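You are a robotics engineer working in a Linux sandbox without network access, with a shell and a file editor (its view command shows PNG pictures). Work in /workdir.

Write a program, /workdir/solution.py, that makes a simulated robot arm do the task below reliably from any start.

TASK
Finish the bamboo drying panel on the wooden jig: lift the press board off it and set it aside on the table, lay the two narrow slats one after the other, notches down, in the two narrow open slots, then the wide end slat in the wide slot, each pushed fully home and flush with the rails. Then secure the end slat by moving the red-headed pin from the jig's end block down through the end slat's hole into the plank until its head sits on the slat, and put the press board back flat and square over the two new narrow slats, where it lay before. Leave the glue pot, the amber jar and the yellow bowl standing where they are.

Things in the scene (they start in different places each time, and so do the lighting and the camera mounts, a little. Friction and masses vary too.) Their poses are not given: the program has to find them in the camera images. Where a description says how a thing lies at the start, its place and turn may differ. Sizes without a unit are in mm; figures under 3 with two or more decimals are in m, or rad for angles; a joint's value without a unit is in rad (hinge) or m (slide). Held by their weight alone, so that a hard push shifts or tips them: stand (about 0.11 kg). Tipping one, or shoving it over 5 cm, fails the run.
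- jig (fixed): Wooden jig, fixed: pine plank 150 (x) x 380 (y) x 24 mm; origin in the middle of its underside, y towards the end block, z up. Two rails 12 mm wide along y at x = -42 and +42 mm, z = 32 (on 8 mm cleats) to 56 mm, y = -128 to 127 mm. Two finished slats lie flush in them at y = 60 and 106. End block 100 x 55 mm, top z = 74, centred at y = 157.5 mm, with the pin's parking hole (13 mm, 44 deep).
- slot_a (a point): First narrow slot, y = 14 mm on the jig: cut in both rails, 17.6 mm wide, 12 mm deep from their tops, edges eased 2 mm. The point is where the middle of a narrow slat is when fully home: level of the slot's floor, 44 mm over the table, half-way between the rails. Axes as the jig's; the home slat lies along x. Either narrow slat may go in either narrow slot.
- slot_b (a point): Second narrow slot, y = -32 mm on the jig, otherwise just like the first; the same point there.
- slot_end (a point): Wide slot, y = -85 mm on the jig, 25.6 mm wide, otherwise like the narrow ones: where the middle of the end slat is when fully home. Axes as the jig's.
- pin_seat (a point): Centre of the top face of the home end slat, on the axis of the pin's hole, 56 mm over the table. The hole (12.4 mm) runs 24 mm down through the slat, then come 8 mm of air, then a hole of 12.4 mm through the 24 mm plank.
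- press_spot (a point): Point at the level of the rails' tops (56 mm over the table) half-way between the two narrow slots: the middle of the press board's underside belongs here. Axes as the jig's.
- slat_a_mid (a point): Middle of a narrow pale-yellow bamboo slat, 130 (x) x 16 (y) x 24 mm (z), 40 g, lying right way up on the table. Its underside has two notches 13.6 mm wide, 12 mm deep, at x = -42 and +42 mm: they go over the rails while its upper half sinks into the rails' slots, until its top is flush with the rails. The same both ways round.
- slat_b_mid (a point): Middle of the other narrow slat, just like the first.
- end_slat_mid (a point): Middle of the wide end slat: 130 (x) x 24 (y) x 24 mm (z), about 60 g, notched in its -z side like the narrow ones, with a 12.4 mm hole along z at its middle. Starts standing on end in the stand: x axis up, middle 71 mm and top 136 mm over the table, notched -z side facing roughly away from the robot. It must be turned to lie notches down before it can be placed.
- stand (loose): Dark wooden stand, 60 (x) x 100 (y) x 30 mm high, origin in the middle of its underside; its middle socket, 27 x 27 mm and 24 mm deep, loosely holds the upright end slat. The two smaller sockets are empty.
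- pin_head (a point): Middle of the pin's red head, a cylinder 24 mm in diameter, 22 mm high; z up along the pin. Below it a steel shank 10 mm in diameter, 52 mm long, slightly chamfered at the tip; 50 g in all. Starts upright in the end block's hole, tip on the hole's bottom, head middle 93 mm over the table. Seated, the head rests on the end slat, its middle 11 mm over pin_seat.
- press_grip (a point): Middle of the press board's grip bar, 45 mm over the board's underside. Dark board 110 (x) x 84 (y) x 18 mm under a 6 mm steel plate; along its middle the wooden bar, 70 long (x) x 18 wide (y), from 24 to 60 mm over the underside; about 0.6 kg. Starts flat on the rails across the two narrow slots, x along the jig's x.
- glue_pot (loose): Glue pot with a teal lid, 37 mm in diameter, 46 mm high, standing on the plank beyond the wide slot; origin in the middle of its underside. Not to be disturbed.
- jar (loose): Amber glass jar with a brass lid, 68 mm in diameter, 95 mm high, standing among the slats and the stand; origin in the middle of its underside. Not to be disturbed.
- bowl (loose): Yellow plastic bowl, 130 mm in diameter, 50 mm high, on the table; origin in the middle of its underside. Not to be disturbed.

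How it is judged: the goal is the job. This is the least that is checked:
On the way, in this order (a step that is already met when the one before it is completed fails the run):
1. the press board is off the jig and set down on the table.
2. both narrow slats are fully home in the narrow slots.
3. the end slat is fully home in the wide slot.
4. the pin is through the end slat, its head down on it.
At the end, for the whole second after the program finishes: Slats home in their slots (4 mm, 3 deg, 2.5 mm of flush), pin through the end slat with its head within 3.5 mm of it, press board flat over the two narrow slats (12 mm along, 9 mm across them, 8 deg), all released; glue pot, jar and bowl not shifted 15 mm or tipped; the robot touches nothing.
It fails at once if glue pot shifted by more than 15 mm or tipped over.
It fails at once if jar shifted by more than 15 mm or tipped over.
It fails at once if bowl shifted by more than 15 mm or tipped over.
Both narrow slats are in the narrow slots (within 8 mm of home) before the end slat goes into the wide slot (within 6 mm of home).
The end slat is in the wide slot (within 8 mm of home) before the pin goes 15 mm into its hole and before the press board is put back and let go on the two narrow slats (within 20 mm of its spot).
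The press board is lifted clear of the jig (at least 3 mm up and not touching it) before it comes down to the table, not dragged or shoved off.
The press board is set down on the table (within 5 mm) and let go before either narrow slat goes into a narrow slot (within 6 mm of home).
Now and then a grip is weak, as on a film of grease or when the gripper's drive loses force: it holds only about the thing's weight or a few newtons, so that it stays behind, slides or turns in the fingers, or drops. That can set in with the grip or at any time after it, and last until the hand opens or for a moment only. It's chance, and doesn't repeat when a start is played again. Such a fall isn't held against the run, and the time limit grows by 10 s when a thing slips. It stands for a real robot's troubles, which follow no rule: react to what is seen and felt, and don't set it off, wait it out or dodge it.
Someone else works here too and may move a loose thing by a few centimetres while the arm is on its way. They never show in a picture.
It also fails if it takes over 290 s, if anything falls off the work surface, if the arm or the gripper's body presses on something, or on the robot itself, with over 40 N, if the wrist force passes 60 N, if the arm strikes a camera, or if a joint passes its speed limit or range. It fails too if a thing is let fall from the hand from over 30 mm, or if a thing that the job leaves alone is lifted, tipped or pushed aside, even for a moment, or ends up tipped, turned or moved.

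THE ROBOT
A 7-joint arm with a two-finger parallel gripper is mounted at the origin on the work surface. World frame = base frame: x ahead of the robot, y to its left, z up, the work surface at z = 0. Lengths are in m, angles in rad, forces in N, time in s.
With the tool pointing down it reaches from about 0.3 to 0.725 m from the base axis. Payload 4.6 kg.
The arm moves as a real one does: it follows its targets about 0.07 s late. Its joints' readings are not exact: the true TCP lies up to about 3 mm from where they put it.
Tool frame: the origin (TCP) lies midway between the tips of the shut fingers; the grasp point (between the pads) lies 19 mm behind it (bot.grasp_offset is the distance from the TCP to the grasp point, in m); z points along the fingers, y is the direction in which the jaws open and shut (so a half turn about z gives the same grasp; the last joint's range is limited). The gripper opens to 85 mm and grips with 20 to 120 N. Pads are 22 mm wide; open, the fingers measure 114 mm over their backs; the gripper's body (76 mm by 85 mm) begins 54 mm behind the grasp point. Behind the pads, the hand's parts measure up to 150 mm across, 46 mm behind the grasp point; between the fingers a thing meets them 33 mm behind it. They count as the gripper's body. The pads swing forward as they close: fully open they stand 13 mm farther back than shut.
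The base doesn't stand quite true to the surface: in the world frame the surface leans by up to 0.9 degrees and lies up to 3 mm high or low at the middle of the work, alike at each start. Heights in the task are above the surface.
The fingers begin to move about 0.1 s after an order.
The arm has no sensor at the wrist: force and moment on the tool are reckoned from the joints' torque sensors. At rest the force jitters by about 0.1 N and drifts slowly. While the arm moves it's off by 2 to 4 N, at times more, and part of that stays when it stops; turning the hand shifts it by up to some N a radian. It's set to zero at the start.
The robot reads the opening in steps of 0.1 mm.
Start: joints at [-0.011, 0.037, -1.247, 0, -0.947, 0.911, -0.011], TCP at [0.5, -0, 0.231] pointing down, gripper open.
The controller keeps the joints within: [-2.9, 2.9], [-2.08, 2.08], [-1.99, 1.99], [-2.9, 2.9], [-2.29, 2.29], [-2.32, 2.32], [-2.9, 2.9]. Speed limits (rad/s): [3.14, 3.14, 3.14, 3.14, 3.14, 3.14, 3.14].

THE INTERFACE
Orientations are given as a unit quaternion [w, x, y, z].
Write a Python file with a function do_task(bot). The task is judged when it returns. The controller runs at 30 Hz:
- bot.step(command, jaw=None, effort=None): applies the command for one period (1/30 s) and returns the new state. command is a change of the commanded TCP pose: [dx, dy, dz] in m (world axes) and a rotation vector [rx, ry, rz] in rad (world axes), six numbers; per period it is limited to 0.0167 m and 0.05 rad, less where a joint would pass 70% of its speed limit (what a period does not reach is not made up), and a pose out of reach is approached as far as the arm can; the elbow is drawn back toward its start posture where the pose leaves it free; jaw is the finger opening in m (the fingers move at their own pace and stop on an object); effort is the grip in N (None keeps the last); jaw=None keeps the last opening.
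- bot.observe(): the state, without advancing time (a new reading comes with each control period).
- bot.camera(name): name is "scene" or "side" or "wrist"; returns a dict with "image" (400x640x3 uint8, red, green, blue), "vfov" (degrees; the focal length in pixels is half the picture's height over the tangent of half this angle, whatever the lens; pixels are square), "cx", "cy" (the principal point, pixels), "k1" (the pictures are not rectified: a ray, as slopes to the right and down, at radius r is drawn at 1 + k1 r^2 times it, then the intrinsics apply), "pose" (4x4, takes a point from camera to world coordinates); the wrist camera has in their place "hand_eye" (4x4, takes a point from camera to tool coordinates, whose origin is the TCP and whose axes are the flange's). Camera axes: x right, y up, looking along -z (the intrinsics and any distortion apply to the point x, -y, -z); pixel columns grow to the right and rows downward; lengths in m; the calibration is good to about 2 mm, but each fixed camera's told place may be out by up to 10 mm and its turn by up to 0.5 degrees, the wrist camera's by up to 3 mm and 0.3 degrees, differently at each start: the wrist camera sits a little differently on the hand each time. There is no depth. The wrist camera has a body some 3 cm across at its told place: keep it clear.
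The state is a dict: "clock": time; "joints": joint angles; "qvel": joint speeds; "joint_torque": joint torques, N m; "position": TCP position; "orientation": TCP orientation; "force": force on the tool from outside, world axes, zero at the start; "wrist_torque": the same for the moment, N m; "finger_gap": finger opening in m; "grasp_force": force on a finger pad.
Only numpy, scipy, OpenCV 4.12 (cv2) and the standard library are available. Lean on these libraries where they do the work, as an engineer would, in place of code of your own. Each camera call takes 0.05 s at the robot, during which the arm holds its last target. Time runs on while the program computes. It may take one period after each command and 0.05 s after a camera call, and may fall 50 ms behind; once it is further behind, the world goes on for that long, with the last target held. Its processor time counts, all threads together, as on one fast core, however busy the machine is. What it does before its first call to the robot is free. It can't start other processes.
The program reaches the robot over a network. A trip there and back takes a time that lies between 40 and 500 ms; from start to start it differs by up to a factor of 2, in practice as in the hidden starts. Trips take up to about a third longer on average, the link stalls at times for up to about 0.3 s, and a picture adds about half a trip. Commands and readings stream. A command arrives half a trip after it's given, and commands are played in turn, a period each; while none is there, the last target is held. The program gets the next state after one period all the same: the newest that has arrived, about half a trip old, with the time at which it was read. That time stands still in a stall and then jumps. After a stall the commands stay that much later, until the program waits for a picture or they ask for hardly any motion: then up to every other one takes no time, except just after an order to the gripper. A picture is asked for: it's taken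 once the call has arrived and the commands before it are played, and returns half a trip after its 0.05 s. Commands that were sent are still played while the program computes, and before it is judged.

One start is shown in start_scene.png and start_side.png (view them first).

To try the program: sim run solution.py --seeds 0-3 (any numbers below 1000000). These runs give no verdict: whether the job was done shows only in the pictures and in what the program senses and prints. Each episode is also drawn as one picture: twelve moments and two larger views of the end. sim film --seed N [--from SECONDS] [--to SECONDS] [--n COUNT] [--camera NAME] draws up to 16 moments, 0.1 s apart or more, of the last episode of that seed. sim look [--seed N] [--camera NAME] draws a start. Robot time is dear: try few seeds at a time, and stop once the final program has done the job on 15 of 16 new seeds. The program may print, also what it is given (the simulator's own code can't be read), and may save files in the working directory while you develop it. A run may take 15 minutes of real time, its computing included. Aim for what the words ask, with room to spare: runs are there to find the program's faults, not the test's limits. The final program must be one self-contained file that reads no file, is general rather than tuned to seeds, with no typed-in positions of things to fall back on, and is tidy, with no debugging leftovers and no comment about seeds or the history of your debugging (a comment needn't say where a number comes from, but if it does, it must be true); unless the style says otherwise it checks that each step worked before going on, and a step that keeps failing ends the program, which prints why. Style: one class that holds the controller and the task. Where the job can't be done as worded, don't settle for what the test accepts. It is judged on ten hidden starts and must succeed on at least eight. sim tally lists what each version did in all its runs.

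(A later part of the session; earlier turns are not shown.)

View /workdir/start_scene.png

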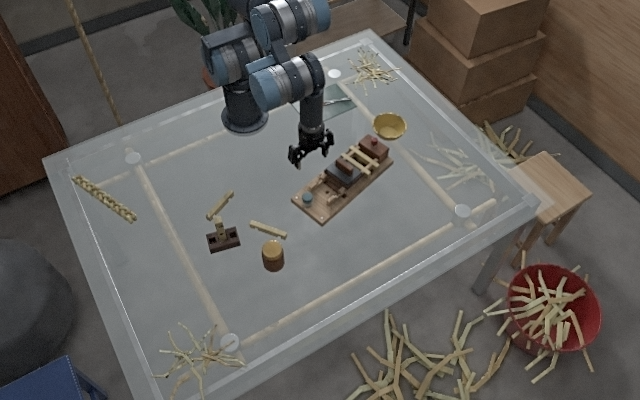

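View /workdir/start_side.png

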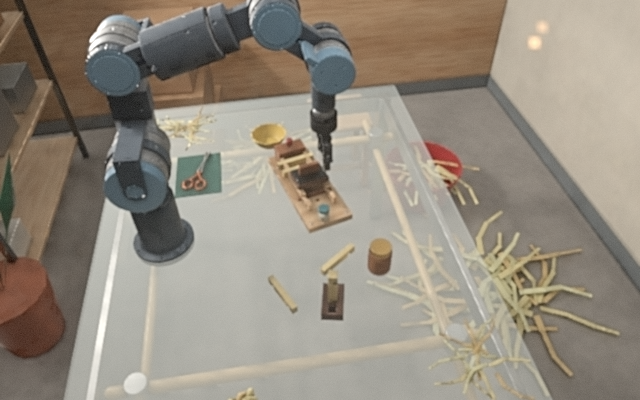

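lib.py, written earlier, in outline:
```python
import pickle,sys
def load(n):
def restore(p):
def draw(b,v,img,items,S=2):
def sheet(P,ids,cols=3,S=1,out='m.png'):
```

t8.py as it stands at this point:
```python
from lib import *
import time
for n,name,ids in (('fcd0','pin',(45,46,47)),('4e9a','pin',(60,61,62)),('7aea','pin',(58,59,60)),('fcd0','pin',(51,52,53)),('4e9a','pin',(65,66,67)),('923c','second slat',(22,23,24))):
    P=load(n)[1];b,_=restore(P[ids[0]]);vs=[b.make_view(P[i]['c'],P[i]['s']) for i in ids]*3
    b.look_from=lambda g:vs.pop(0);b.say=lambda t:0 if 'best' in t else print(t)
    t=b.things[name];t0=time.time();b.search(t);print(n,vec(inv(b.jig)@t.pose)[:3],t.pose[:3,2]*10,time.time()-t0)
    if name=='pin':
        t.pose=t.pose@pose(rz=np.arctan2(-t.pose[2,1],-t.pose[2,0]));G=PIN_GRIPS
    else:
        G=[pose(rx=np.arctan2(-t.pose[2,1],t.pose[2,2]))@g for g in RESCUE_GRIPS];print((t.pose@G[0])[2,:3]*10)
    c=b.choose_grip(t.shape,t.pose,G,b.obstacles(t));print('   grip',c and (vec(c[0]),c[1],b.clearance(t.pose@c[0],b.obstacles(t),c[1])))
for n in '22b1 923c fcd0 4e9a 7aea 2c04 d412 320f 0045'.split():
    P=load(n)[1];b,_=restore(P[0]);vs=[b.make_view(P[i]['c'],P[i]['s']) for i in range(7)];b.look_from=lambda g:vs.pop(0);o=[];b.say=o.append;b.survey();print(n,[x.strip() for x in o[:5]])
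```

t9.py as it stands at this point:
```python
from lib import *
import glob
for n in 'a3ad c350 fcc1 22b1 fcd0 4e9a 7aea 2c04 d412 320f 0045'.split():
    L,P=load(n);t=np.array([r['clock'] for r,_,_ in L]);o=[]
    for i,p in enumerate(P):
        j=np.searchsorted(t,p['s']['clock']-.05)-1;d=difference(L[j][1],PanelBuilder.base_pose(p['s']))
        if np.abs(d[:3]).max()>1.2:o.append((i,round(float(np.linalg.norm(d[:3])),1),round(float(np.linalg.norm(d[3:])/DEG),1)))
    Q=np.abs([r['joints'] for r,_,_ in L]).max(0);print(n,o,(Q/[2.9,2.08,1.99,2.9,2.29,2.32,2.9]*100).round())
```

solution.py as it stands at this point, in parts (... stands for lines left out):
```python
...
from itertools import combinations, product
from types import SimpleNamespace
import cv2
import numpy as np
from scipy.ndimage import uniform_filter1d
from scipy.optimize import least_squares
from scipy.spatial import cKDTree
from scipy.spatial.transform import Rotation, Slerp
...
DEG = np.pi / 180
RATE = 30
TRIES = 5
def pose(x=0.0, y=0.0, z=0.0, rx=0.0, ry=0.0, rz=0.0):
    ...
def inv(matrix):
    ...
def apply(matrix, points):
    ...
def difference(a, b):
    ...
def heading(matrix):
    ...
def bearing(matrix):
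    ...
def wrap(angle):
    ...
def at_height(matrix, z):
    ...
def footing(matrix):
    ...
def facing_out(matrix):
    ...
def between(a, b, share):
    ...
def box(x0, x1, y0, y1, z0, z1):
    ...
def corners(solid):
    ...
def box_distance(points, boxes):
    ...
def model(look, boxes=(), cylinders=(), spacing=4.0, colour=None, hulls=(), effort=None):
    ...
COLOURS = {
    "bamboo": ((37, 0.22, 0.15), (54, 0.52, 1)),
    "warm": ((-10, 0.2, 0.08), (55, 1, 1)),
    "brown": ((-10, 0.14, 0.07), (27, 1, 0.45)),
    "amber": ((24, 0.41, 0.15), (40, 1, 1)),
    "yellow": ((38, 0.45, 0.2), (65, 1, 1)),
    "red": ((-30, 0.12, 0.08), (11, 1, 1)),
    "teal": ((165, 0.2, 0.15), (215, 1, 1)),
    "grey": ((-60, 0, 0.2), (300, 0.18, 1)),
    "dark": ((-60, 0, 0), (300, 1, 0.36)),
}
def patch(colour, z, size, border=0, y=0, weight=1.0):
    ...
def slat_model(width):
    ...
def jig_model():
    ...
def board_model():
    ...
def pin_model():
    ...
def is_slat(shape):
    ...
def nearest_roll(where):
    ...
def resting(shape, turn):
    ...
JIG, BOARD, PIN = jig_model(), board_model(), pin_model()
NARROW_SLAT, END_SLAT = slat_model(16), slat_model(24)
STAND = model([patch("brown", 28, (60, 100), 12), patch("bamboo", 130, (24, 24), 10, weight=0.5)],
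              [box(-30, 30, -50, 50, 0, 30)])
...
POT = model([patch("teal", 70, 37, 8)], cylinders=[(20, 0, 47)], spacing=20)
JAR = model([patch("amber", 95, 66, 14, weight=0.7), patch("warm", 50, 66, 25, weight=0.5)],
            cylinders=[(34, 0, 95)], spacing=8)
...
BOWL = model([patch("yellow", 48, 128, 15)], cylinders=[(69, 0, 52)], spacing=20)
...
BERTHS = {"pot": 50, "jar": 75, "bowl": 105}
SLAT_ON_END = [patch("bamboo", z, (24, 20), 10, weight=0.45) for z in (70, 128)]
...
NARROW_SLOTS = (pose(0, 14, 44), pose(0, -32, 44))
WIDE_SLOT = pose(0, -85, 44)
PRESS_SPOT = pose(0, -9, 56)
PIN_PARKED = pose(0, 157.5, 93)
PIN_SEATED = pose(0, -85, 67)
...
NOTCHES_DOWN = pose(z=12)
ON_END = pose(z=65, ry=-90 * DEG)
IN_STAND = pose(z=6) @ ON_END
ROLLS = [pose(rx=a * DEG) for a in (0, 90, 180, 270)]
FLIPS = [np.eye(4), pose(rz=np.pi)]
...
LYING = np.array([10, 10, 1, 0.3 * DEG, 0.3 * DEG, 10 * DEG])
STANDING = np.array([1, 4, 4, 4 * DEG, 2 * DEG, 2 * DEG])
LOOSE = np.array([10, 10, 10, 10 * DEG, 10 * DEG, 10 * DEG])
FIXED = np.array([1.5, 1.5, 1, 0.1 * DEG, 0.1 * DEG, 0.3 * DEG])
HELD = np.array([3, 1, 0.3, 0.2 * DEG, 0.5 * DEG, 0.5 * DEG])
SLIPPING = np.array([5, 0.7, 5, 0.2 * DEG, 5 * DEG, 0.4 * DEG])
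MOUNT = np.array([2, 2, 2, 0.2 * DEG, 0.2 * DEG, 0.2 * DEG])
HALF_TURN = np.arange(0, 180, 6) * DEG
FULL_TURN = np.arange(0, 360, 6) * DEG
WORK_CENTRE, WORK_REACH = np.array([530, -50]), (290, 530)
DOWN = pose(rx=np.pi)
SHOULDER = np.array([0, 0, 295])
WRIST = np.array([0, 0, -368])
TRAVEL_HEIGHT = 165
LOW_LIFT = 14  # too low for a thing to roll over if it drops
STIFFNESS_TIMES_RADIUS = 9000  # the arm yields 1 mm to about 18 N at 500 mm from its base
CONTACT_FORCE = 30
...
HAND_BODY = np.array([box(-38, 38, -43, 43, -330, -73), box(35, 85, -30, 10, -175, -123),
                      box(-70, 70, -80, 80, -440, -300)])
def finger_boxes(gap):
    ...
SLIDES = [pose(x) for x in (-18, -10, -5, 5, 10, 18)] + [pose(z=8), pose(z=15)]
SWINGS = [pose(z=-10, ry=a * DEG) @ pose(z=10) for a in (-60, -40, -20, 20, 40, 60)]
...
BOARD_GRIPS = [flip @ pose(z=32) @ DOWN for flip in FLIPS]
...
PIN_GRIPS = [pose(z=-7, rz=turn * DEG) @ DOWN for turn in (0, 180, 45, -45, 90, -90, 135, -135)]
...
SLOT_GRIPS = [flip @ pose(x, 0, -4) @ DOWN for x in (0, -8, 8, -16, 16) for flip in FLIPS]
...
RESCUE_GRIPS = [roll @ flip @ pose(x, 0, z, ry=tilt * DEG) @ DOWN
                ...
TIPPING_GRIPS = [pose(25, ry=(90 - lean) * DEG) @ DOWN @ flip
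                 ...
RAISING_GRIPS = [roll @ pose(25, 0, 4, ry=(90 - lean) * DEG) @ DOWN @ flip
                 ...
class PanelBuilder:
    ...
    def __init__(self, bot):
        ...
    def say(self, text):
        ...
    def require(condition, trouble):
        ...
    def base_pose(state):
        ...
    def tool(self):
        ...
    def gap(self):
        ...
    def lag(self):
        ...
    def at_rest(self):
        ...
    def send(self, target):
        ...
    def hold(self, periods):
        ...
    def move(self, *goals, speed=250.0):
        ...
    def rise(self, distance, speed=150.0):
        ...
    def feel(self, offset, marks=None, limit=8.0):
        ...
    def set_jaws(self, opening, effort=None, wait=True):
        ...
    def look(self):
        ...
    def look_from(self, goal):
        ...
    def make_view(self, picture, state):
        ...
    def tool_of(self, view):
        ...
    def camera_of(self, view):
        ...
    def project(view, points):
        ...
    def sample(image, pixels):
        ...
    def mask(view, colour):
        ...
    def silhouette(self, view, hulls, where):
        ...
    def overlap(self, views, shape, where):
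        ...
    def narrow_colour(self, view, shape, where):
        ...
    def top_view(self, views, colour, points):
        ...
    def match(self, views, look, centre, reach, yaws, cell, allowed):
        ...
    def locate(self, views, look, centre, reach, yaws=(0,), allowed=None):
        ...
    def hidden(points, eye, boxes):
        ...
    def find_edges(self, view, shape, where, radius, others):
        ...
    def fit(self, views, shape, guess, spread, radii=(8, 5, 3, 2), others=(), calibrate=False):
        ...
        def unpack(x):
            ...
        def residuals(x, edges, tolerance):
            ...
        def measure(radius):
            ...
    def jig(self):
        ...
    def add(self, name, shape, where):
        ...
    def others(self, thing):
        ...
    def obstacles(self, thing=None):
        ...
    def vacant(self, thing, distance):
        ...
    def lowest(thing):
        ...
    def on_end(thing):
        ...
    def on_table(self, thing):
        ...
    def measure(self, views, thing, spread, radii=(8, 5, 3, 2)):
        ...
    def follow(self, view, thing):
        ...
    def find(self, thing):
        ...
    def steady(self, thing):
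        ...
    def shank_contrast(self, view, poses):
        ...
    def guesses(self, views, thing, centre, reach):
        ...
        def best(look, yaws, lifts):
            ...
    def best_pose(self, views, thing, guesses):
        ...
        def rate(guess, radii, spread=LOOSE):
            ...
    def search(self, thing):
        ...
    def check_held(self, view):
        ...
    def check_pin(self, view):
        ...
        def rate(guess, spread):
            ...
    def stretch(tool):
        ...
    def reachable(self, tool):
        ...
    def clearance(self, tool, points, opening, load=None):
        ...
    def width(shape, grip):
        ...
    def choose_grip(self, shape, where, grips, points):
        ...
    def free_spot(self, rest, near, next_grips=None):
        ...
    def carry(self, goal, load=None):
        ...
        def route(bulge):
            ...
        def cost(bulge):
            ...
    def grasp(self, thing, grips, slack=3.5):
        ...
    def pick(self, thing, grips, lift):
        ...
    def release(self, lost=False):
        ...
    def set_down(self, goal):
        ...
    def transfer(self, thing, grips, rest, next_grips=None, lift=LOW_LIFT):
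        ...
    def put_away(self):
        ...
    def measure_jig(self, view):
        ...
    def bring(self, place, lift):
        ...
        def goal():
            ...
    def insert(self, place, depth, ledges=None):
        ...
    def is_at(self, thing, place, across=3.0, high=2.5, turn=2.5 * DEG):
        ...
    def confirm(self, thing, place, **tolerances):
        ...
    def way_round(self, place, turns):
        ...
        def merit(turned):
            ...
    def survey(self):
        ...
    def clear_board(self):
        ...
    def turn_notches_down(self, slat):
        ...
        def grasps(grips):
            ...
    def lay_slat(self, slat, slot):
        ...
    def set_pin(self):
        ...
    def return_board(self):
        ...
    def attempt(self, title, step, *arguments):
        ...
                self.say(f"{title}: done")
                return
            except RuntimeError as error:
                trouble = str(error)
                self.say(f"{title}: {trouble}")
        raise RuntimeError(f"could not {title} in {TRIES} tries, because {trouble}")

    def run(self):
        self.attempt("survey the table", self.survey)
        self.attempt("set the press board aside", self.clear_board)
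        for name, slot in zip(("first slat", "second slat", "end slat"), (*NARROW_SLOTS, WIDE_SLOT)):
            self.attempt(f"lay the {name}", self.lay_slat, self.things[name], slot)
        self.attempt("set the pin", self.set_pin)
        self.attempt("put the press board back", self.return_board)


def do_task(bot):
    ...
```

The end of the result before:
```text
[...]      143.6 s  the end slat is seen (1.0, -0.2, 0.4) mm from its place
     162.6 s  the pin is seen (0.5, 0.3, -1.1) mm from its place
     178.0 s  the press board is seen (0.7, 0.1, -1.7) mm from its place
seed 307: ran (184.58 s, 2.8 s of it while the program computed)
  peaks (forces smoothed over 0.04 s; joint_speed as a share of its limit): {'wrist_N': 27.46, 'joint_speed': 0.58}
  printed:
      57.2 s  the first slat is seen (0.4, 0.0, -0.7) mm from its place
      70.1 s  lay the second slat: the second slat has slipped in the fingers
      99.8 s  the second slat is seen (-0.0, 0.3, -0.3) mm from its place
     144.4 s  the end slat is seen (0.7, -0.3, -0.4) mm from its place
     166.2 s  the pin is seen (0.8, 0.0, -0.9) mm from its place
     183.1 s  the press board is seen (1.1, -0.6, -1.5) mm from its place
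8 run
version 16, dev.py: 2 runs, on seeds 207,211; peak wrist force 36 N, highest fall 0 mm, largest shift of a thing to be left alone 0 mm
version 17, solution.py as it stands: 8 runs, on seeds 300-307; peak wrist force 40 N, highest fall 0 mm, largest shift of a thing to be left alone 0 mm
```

```bash
cd /workdir && sim film --seed 301 --from 116 --to 158 --n 16 --camera wrist | awk '{print $2}' | xargs -I{} cp {} a.png; sim film --seed 301 --from 116.8 --to 118.7 --n 2 --camera wrist | awk '{print $2}' | xargs -I{} cp {} b.png; for a in "306 39.5 43.5" "305 20.5 24.8" "302 67.5 71.9"; do set -- $a; sim film --seed $1 --from $2 --to $3 --n 2 --camera wrist; done | awk '{print $2}' > l.txt; python3 -c "
import cv2,numpy as np
cv2.imwrite('m.png',np.vstack([cv2.imread(p.strip()) for p in open('l.txt')]))"
```

View /workdir/a.png

View /workdir/b.png

View /workdir/m.png

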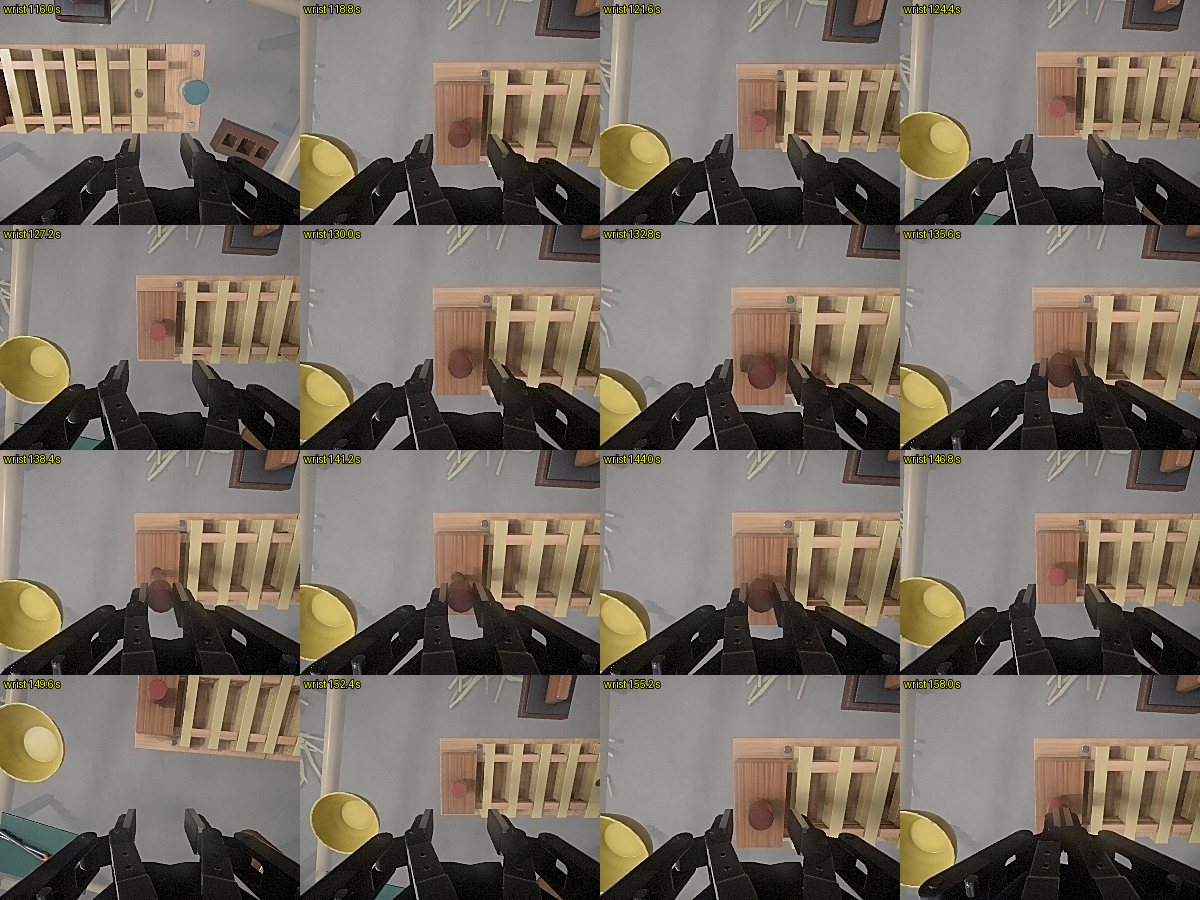

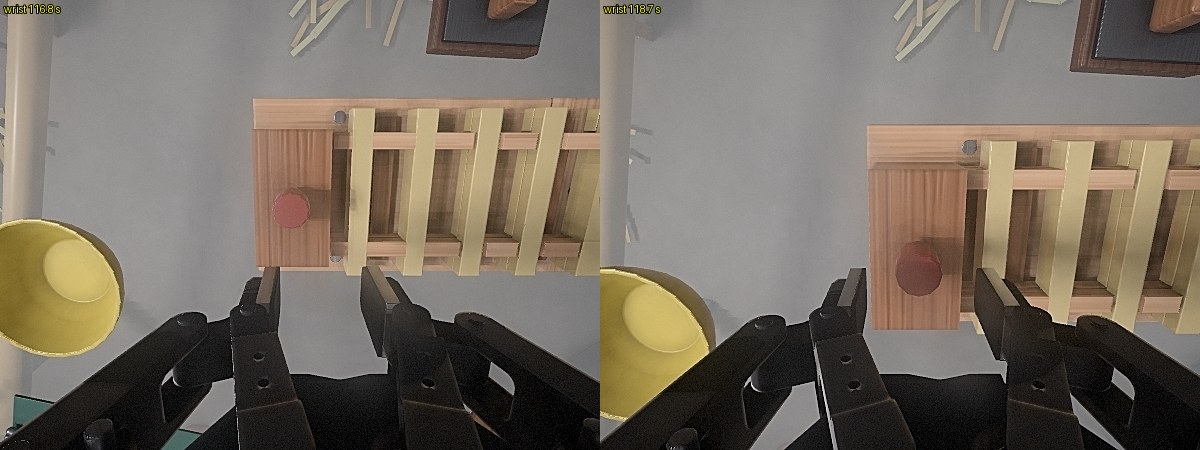

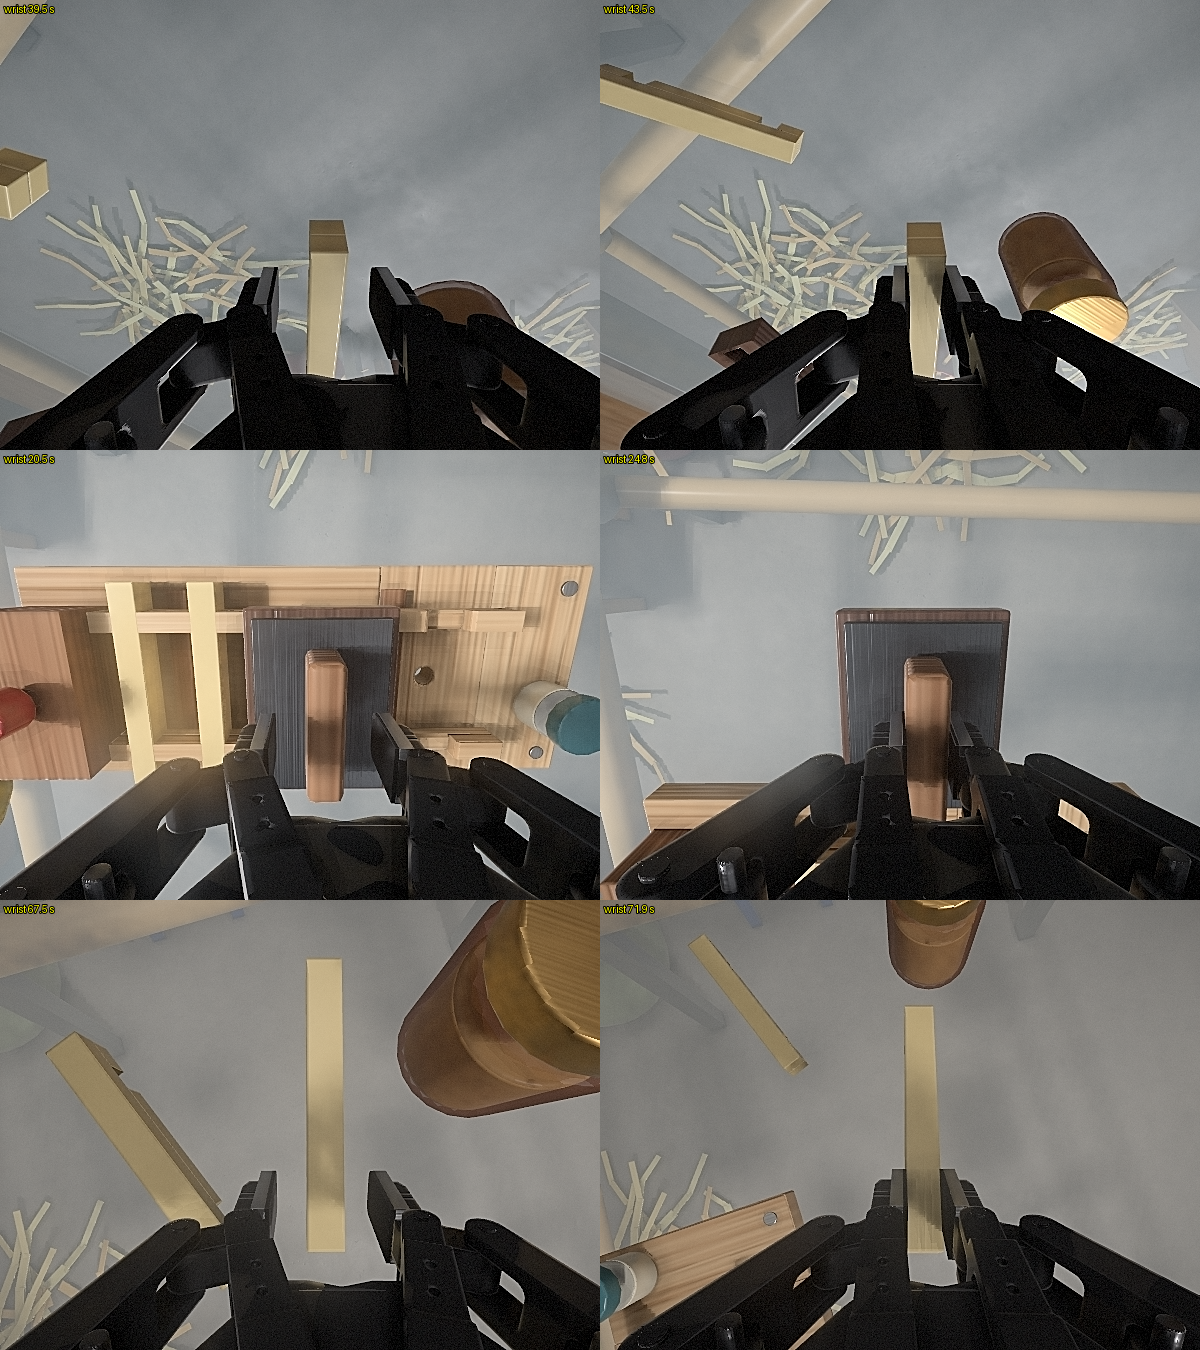

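```bash
cd /workdir && cat > hue2.py <<'E'
import cv2,numpy as np,subprocess
rows=[]
for s,a,b in ((301,116.8,118.7),(301,137.5,158),(203,154.8,162),(303,130.5,138)):
    p=subprocess.run(f'sim film --seed {s} --from {a} --to {b} --n 2 --camera wrist',shell=True,capture_output=True,text=True).stdout.split()[-1]
    im=cv2.imread(p)
    hsv=cv2.cvtColor(cv2.GaussianBlur(np.float32(im)/255,(0,0),1),cv2.COLOR_BGR2HSV);hsv[...,0]=(hsv[...,0]+60)%360-60
    m=cv2.inRange(hsv,(-30,.12,.08),(20,1,1))
    h=cv2.applyColorMap(np.uint8(np.clip((hsv[...,0]+10)/30*255,0,255)),cv2.COLORMAP_JET); h[m==0]=im[m==0]//2
    h[100:110,200:440]=cv2.applyColorMap(np.uint8(np.linspace(0,255,240))[None],cv2.COLORMAP_JET)
    rows.append(cv2.resize(np.hstack([h[100:360,200:440],h[100:360,800:1040]]),None,fx=1.5,fy=1.5))
cv2.imwrite('m.png',np.vstack([np.hstack(rows[i:i+2]) for i in (0,2)]))
E
python3 hue2.py;for a in "306 41.3 43.5" "305 22.9 24.8"; do set -- $a; sim film --seed $1 --from $2 --to $3 --n 2 --camera wrist; done | awk '{print $2}' > l.txt; python3 -c "
import cv2,numpy as np
cv2.imwrite('a.png',np.vstack([cv2.imread(p.strip()) for p in open('l.txt')]))"
```

View /workdir/m.png

View /workdir/a.png

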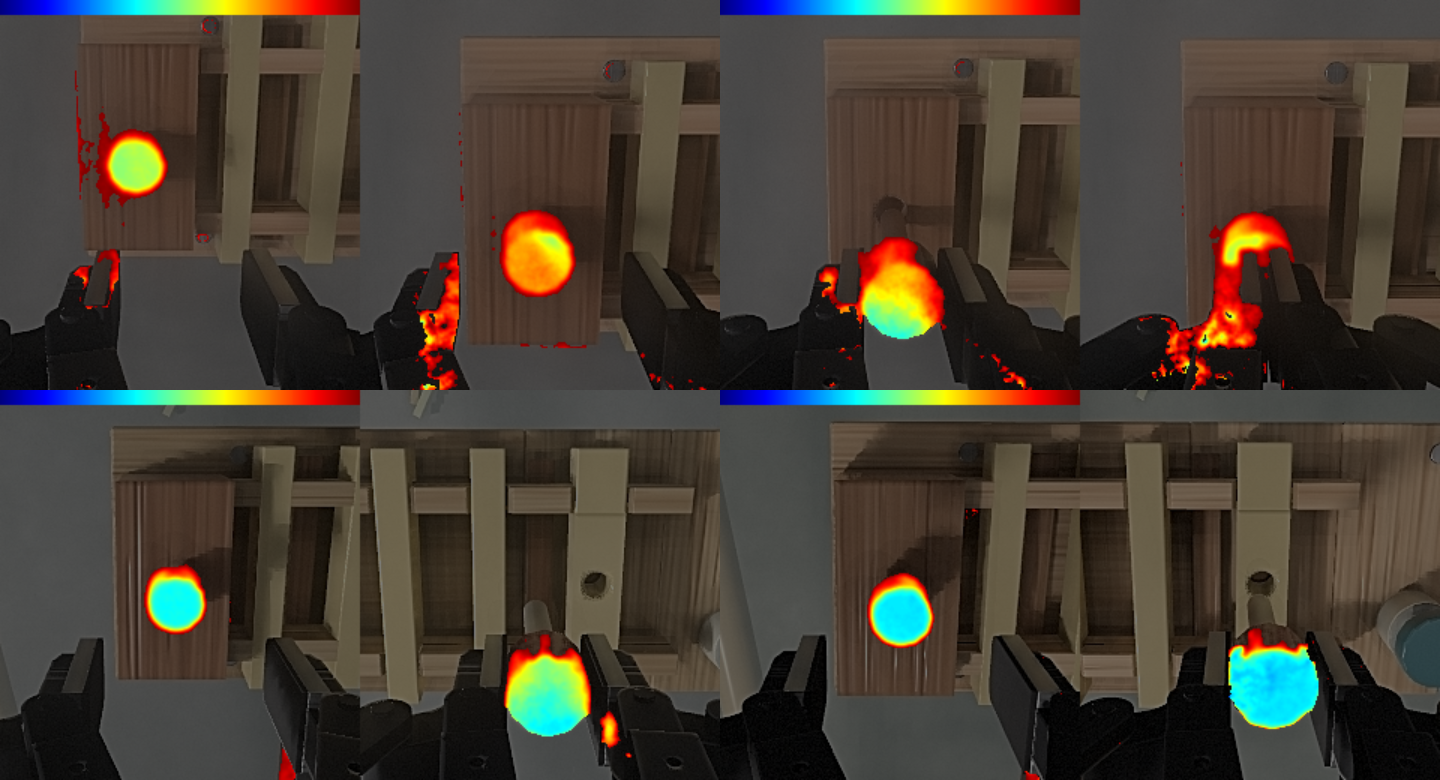

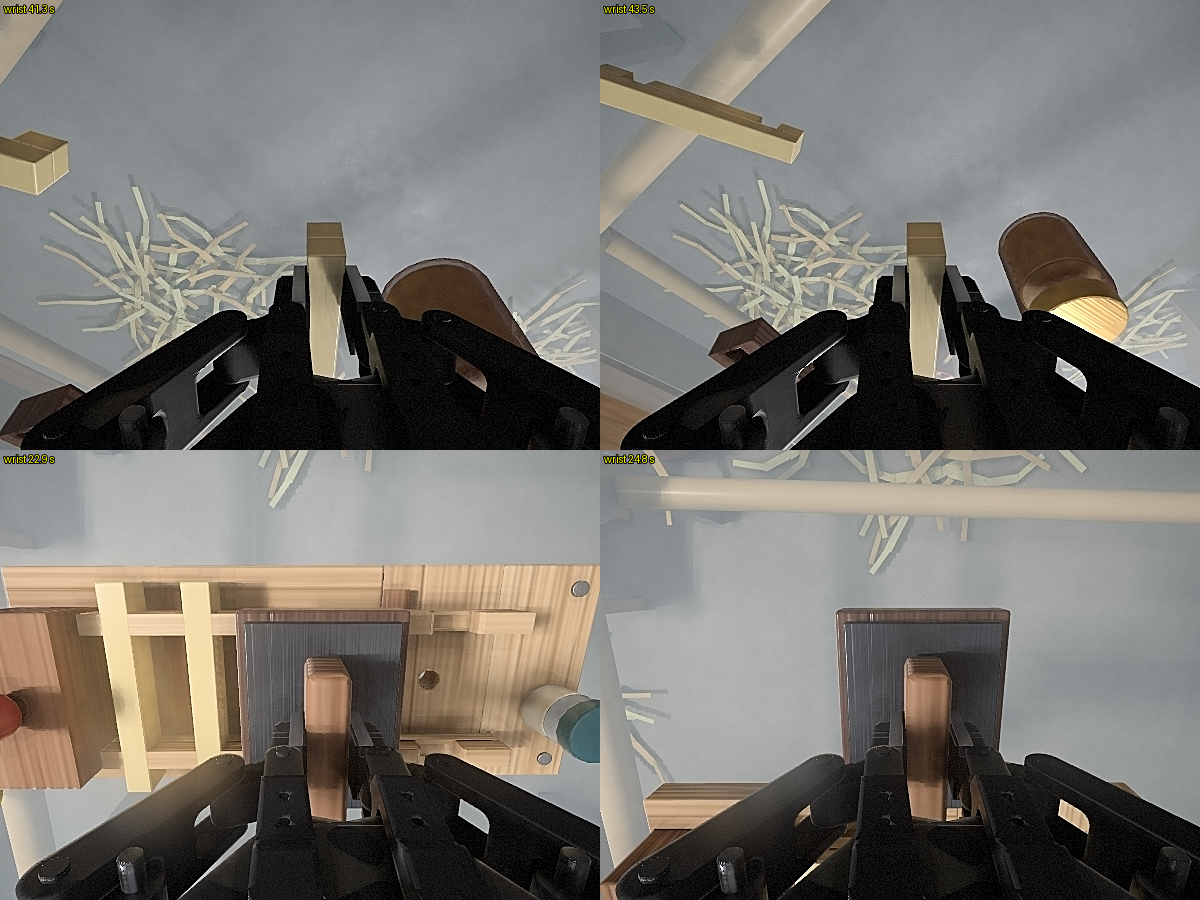

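```bash
cd /workdir && cp solution.py v17.py && python3 - <<'E'
t=open('dev.py').read()
open('f1.py','w').write(t+'''
def run(self):
    self.survey(); self.clear_board()
PanelBuilder.run=run
''')
open('f2.py','w').write(t+'''
def run(self):
    self.survey(); self.clear_board(); s=self.things["first slat"]; self.find(s); self.turn_notches_down(s)
PanelBuilder.run=run
''')
open('f3.py','w').write(t+'''
COLOURS["red"]=((-30,.12,.08),(16,1,1))
def run(self):
    self.survey(); pin=self.things["pin"]; self.find(pin)
    pin.pose = pose(*pin.pose[:3, 3], rz=heading(facing_out(self.jig)))
    self.pick(pin, PIN_GRIPS, 56); self.insert(self.way_round(PIN_PARKED, FULL_TURN[::3]), 44, (0,)); self.confirm(pin, PIN_PARKED)
PanelBuilder.run=run
''')
E
sim run f1.py --seeds 305 | cut -c1-160|grep -v '^ *File\|\^\^'; sim run f2.py --seeds 306| cut -c1-160|grep -v '^ *File\|\^\^'; sim run f3.py --seeds 301| cut -c1-160|grep -v '^ *File\|\^\^'
```

```text
seed 305: ran (28.53 s, 1.28 s of it while the program computed)
  peaks (forces smoothed over 0.04 s; joint_speed as a share of its limit): {'wrist_N': 10.34, 'joint_speed': 0.47}
  printed:
    data/run_ac9e
     27.0 #9 lf.pick(thing, grips, lift)
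        self.check_held(self.look())
        self.require((agreement > 0.6 or coloured > 0.5)
                     and (end_fits or gain < 0.03 + 0.3 * max(0.9 - coloured, 0))
                     and (stray < 1 or loose_agreement < agreement + 0.05),
                     f"the {self.held.name} has slipped in the fingers")
        raise RuntimeError(trouble)
    RuntimeError: the press board has slipped in the fingers
seed 305 drawn, picture: /workdir/pics/film_66_305.png
1 run
seed 306: ran (45.13 s, 1.49 s of it while the program computed)
  peaks (forces smoothed over 0.04 s; joint_speed as a share of its limit): {'wrist_N': 14.39, 'joint_speed': 0.47}; upsets: ['slat_a was moved 31 mm at 30.8 s'
  printed:
    data/run_83d9
     43.8 #16 n transfer
        self.set_down(goal)
        self.check_held(self.look())
        self.require((agreement > 0.6 or coloured > 0.5)
                     and (end_fits or gain < 0.03 + 0.3 * max(0.9 - coloured, 0))
                     and (stray < 1 or loose_agreement < agreement + 0.05),
                     f"the {self.held.name} has slipped in the fingers")
        raise RuntimeError(trouble)
    RuntimeError: the first slat has slipped in the fingers
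seed 306 drawn, picture: /workdir/pics/film_67_306.png
1 run
seed 301: ran (27.92 s, 1.34 s of it while the program computed)
  peaks (forces smoothed over 0.04 s; joint_speed as a share of its limit): {'wrist_N': 5.41, 'joint_speed': 0.47}
  printed:
    data/run_c6d7
     26.5 #11 workdir/f3.py", line 1339, in run
        self.pick(pin, PIN_GRIPS, 56); self.insert(self.way_round(PIN_PARKED, FULL_TURN[::3]), 44, (0,)); self.confirm(pin, PIN_PARKED)
        self.bring(place, depth + 5)
        self.check_held(view)
        return self.check_pin(view)
        self.require(score > 1.2, "the pin has slipped in the fingers")
        raise RuntimeError(trouble)
    RuntimeError: the pin has slipped in the fingers
seed 301 drawn, picture: /workdir/pics/film_68_301.png
1 run
```

```bash
cd /workdir && cat > t8.py <<'E'
from lib import *
np.set_printoptions(precision=2)
tiles=[]
for n in sys.argv[1:]:
  L,P=load(n)
  for i,p in enumerate(P):
    b,v=restore(p)
    if not p['held']: continue
    shape,tool=b.held.shape,b.tool_of(v)
    found,ag=b.fit([v],shape,tool@b.in_hand,HELD,(6,3,2) if shape is not PIN else (4,2))
    if is_slat(shape): b.narrow_colour(v,shape,found)
    ih=inv(tool)@found;col=b.overlap([v],shape,found)
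    g=np.array([b.overlap([v],shape,tool@s@ih) for s in SLIDES+SWINGS])-col
    lo,la=b.fit([v],shape,found,SLIPPING)
    print(n,i,p['held'],f'ag {ag:.2f} col {col:.2f} gain {g.max():.3f}@{g.argmax()} loose {la:.2f}',vec(inv(found)@lo),vec(inv(b.in_hand)@ih))
    o=draw(b,v,p['c']['image'],[(shape,found)],3)[400:1000,750:1350]
    m=cv2.resize(np.uint8(b.mask(v,shape.colour)*200*v.free+55*b.silhouette(v,shape.hulls,found)),None,fx=3,fy=3,interpolation=0)[400:1000,750:1350]
    tiles.append(np.vstack([o,cv2.cvtColor(m,cv2.COLOR_GRAY2BGR)[::2]]))
cv2.imwrite('m.png',np.hstack(tiles[-4:] if len(tiles)<4 else [tiles[i] for i in (0,-3,-2,-1)]))
E
python3 t8.py ac9e 83d9 c6d7
cat > t9.py <<'E'
from lib import *
np.set_printoptions(precision=0)
blk=[np.array([[x,y,74] for x in(-48,48) for y in(132,183)])]
for n in sys.argv[1:]:
  L,P=load(n);out=[]
  rows=[]
  for i,p in enumerate(P):
    if 'pin' not in p['things'] or 'end slat' not in p['things']: continue
    b,v=restore(p);pin=b.things['pin'].pose if p['held']!='pin' else b.tool_of(v)@b.in_hand
    s=b.silhouette(v,PIN.hulls,pin)&v.free
    k=b.silhouette(v,blk,b.jig)&v.free&(1-cv2.dilate(s,np.ones((15,15),np.uint8)))
    if s.sum()>600 and k.sum()>3000 and p['held'] in (None,'pin') and np.hypot(*(b.tool_of(v)-pin)[:2,3])<40:
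        rows.append(f"{'H' if p['held'] else ' '}pin{np.percentile(v.hsv[...,0][s>0],[50,80])} blk{np.percentile(v.hsv[...,0][k>0],[10,50])}")
  print(n,*rows[:4])
E
python3 t9.py c6d7 7f44 2533 e23d 60fa 043c 2c04 320f 0045 c350 22b1 4d8e 36d4 2fc4 3404 9e37 da2e
```

View /workdir/m.png

```text
ac9e 9 press board ag 0.57 col 0.61 gain 0.118@7 loose 0.66 [-0.23  0.49 -2.27  0.03  2.25  0.1 ] [-0.17 -1.64  0.03  0.03  0.25 -0.14]
83d9 9 press board ag 0.74 col 0.92 gain -0.043@11 loose 0.72 [-0.15  0.03  0.41 -0.09  0.39 -0.04] [-0.5   1.17  0.17 -0.17  0.16  0.07]
83d9 10 press board ag 0.79 col 0.92 gain -0.036@11 loose 0.76 [-0.05 -0.05 -0.1  -0.12  0.04  0.04] [-0.16 -0.25 -0.11 -0.15  0.24  0.08]
83d9 15 first slat ag 1.00 col 0.71 gain 0.010@1 loose 1.00 [-0.65 -0.13  0.77  0.02  0.2   0.01] [-0.33 -0.94  0.03  0.01  0.22  0.36]
83d9 16 first slat ag 1.00 col 0.59 gain 0.157@0 loose 0.93 [-0.34 -0.06  0.29  0.01  0.2  -0.01] [-0.11  0.02  0.03  0.01  0.12  0.05]
c6d7 9 pin ag 0.53 col 0.38 gain 0.074@10 loose 0.77 [-2.05 -0.31 -6.27 -0.03  0.23 -0.  ] [ 0.52  0.74 -0.02  0.    0.25  0.  ]
c6d7 10 pin ag 0.58 col 0.40 gain 0.079@10 loose 0.74 [-2.16 -0.37 -6.47 -0.02  0.04  0.  ] [ 0.    0.05 -0.01 -0.01  0.21  0.  ]
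c6d7 11 pin ag 0.45 col 0.42 gain 0.083@10 loose 0.56 [-0.1   0.27 -3.32  0.04 -3.7   0.  ] [ 0.06  0.09 -0.01 -0.    0.03  0.  ]
c6d7  pin[ 7. 13.] blk[20. 21.]  pin[11. 16.] blk[21. 22.] Hpin[12. 16.] blk[21. 22.] Hpin[12. 16.] blk[21. 22.]
7f44  pin[1. 8.] blk[22. 23.]  pin[ 1. 12.] blk[22. 23.] Hpin[ 1. 14.] blk[22. 23.]  pin[ 2. 14.] blk[23. 23.]
2533  pin[2. 9.] blk[21. 21.]  pin[ 4. 11.] blk[21. 21.] Hpin[ 4. 11.] blk[21. 21.]  pin[ 3. 11.] blk[19. 20.]
e23d
60fa
043c
2c04  pin[3. 9.] blk[20. 21.]  pin[2. 8.] blk[20. 21.] Hpin[1. 5.] blk[21. 21.]  pin[ 6. 17.] blk[21. 21.]
320f  pin[ 2. 11.] blk[23. 24.]  pin[ 2. 12.] blk[23. 24.] Hpin[ 1. 12.] blk[23. 24.]  pin[ 2. 14.] blk[23. 24.]
0045  pin[1. 8.] blk[22. 23.]  pin[ 2. 11.] blk[22. 22.] Hpin[1. 9.] blk[22. 23.]  pin[ 1. 11.] blk[19. 21.]
c350  pin[1. 6.] blk[22. 23.]  pin[1. 6.] blk[22. 23.] Hpin[1. 6.] blk[23. 23.]  pin[ 1. 10.] blk[22. 23.]
22b1
4d8e  pin[1. 9.] blk[22. 22.]  pin[ 2. 12.] blk[22. 22.] Hpin[1. 9.] blk[22. 22.] Hpin[ 1. 10.] blk[22. 22.]
36d4  pin[3. 9.] blk[20. 21.]  pin[2. 8.] blk[20. 21.] Hpin[1. 5.] blk[20. 21.]
2fc4  pin[ 1. 10.] blk[23. 24.]  pin[ 2. 11.] blk[23. 24.] Hpin[ 1. 11.] blk[23. 24.] Hpin[ 1. 11.] blk[23. 24.]
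3404  pin[2. 9.] blk[22. 23.]  pin[ 5. 13.] blk[22. 23.] Hpin[ 6. 13.] blk[22. 23.] Hpin[ 6. 16.] blk[22. 23.]
9e37  pin[1. 9.] blk[23. 24.]  pin[2. 9.] blk[23. 23.] Hpin[1. 8.] blk[23. 24.] Hpin[1. 6.] blk[23. 24.]
da2e
```

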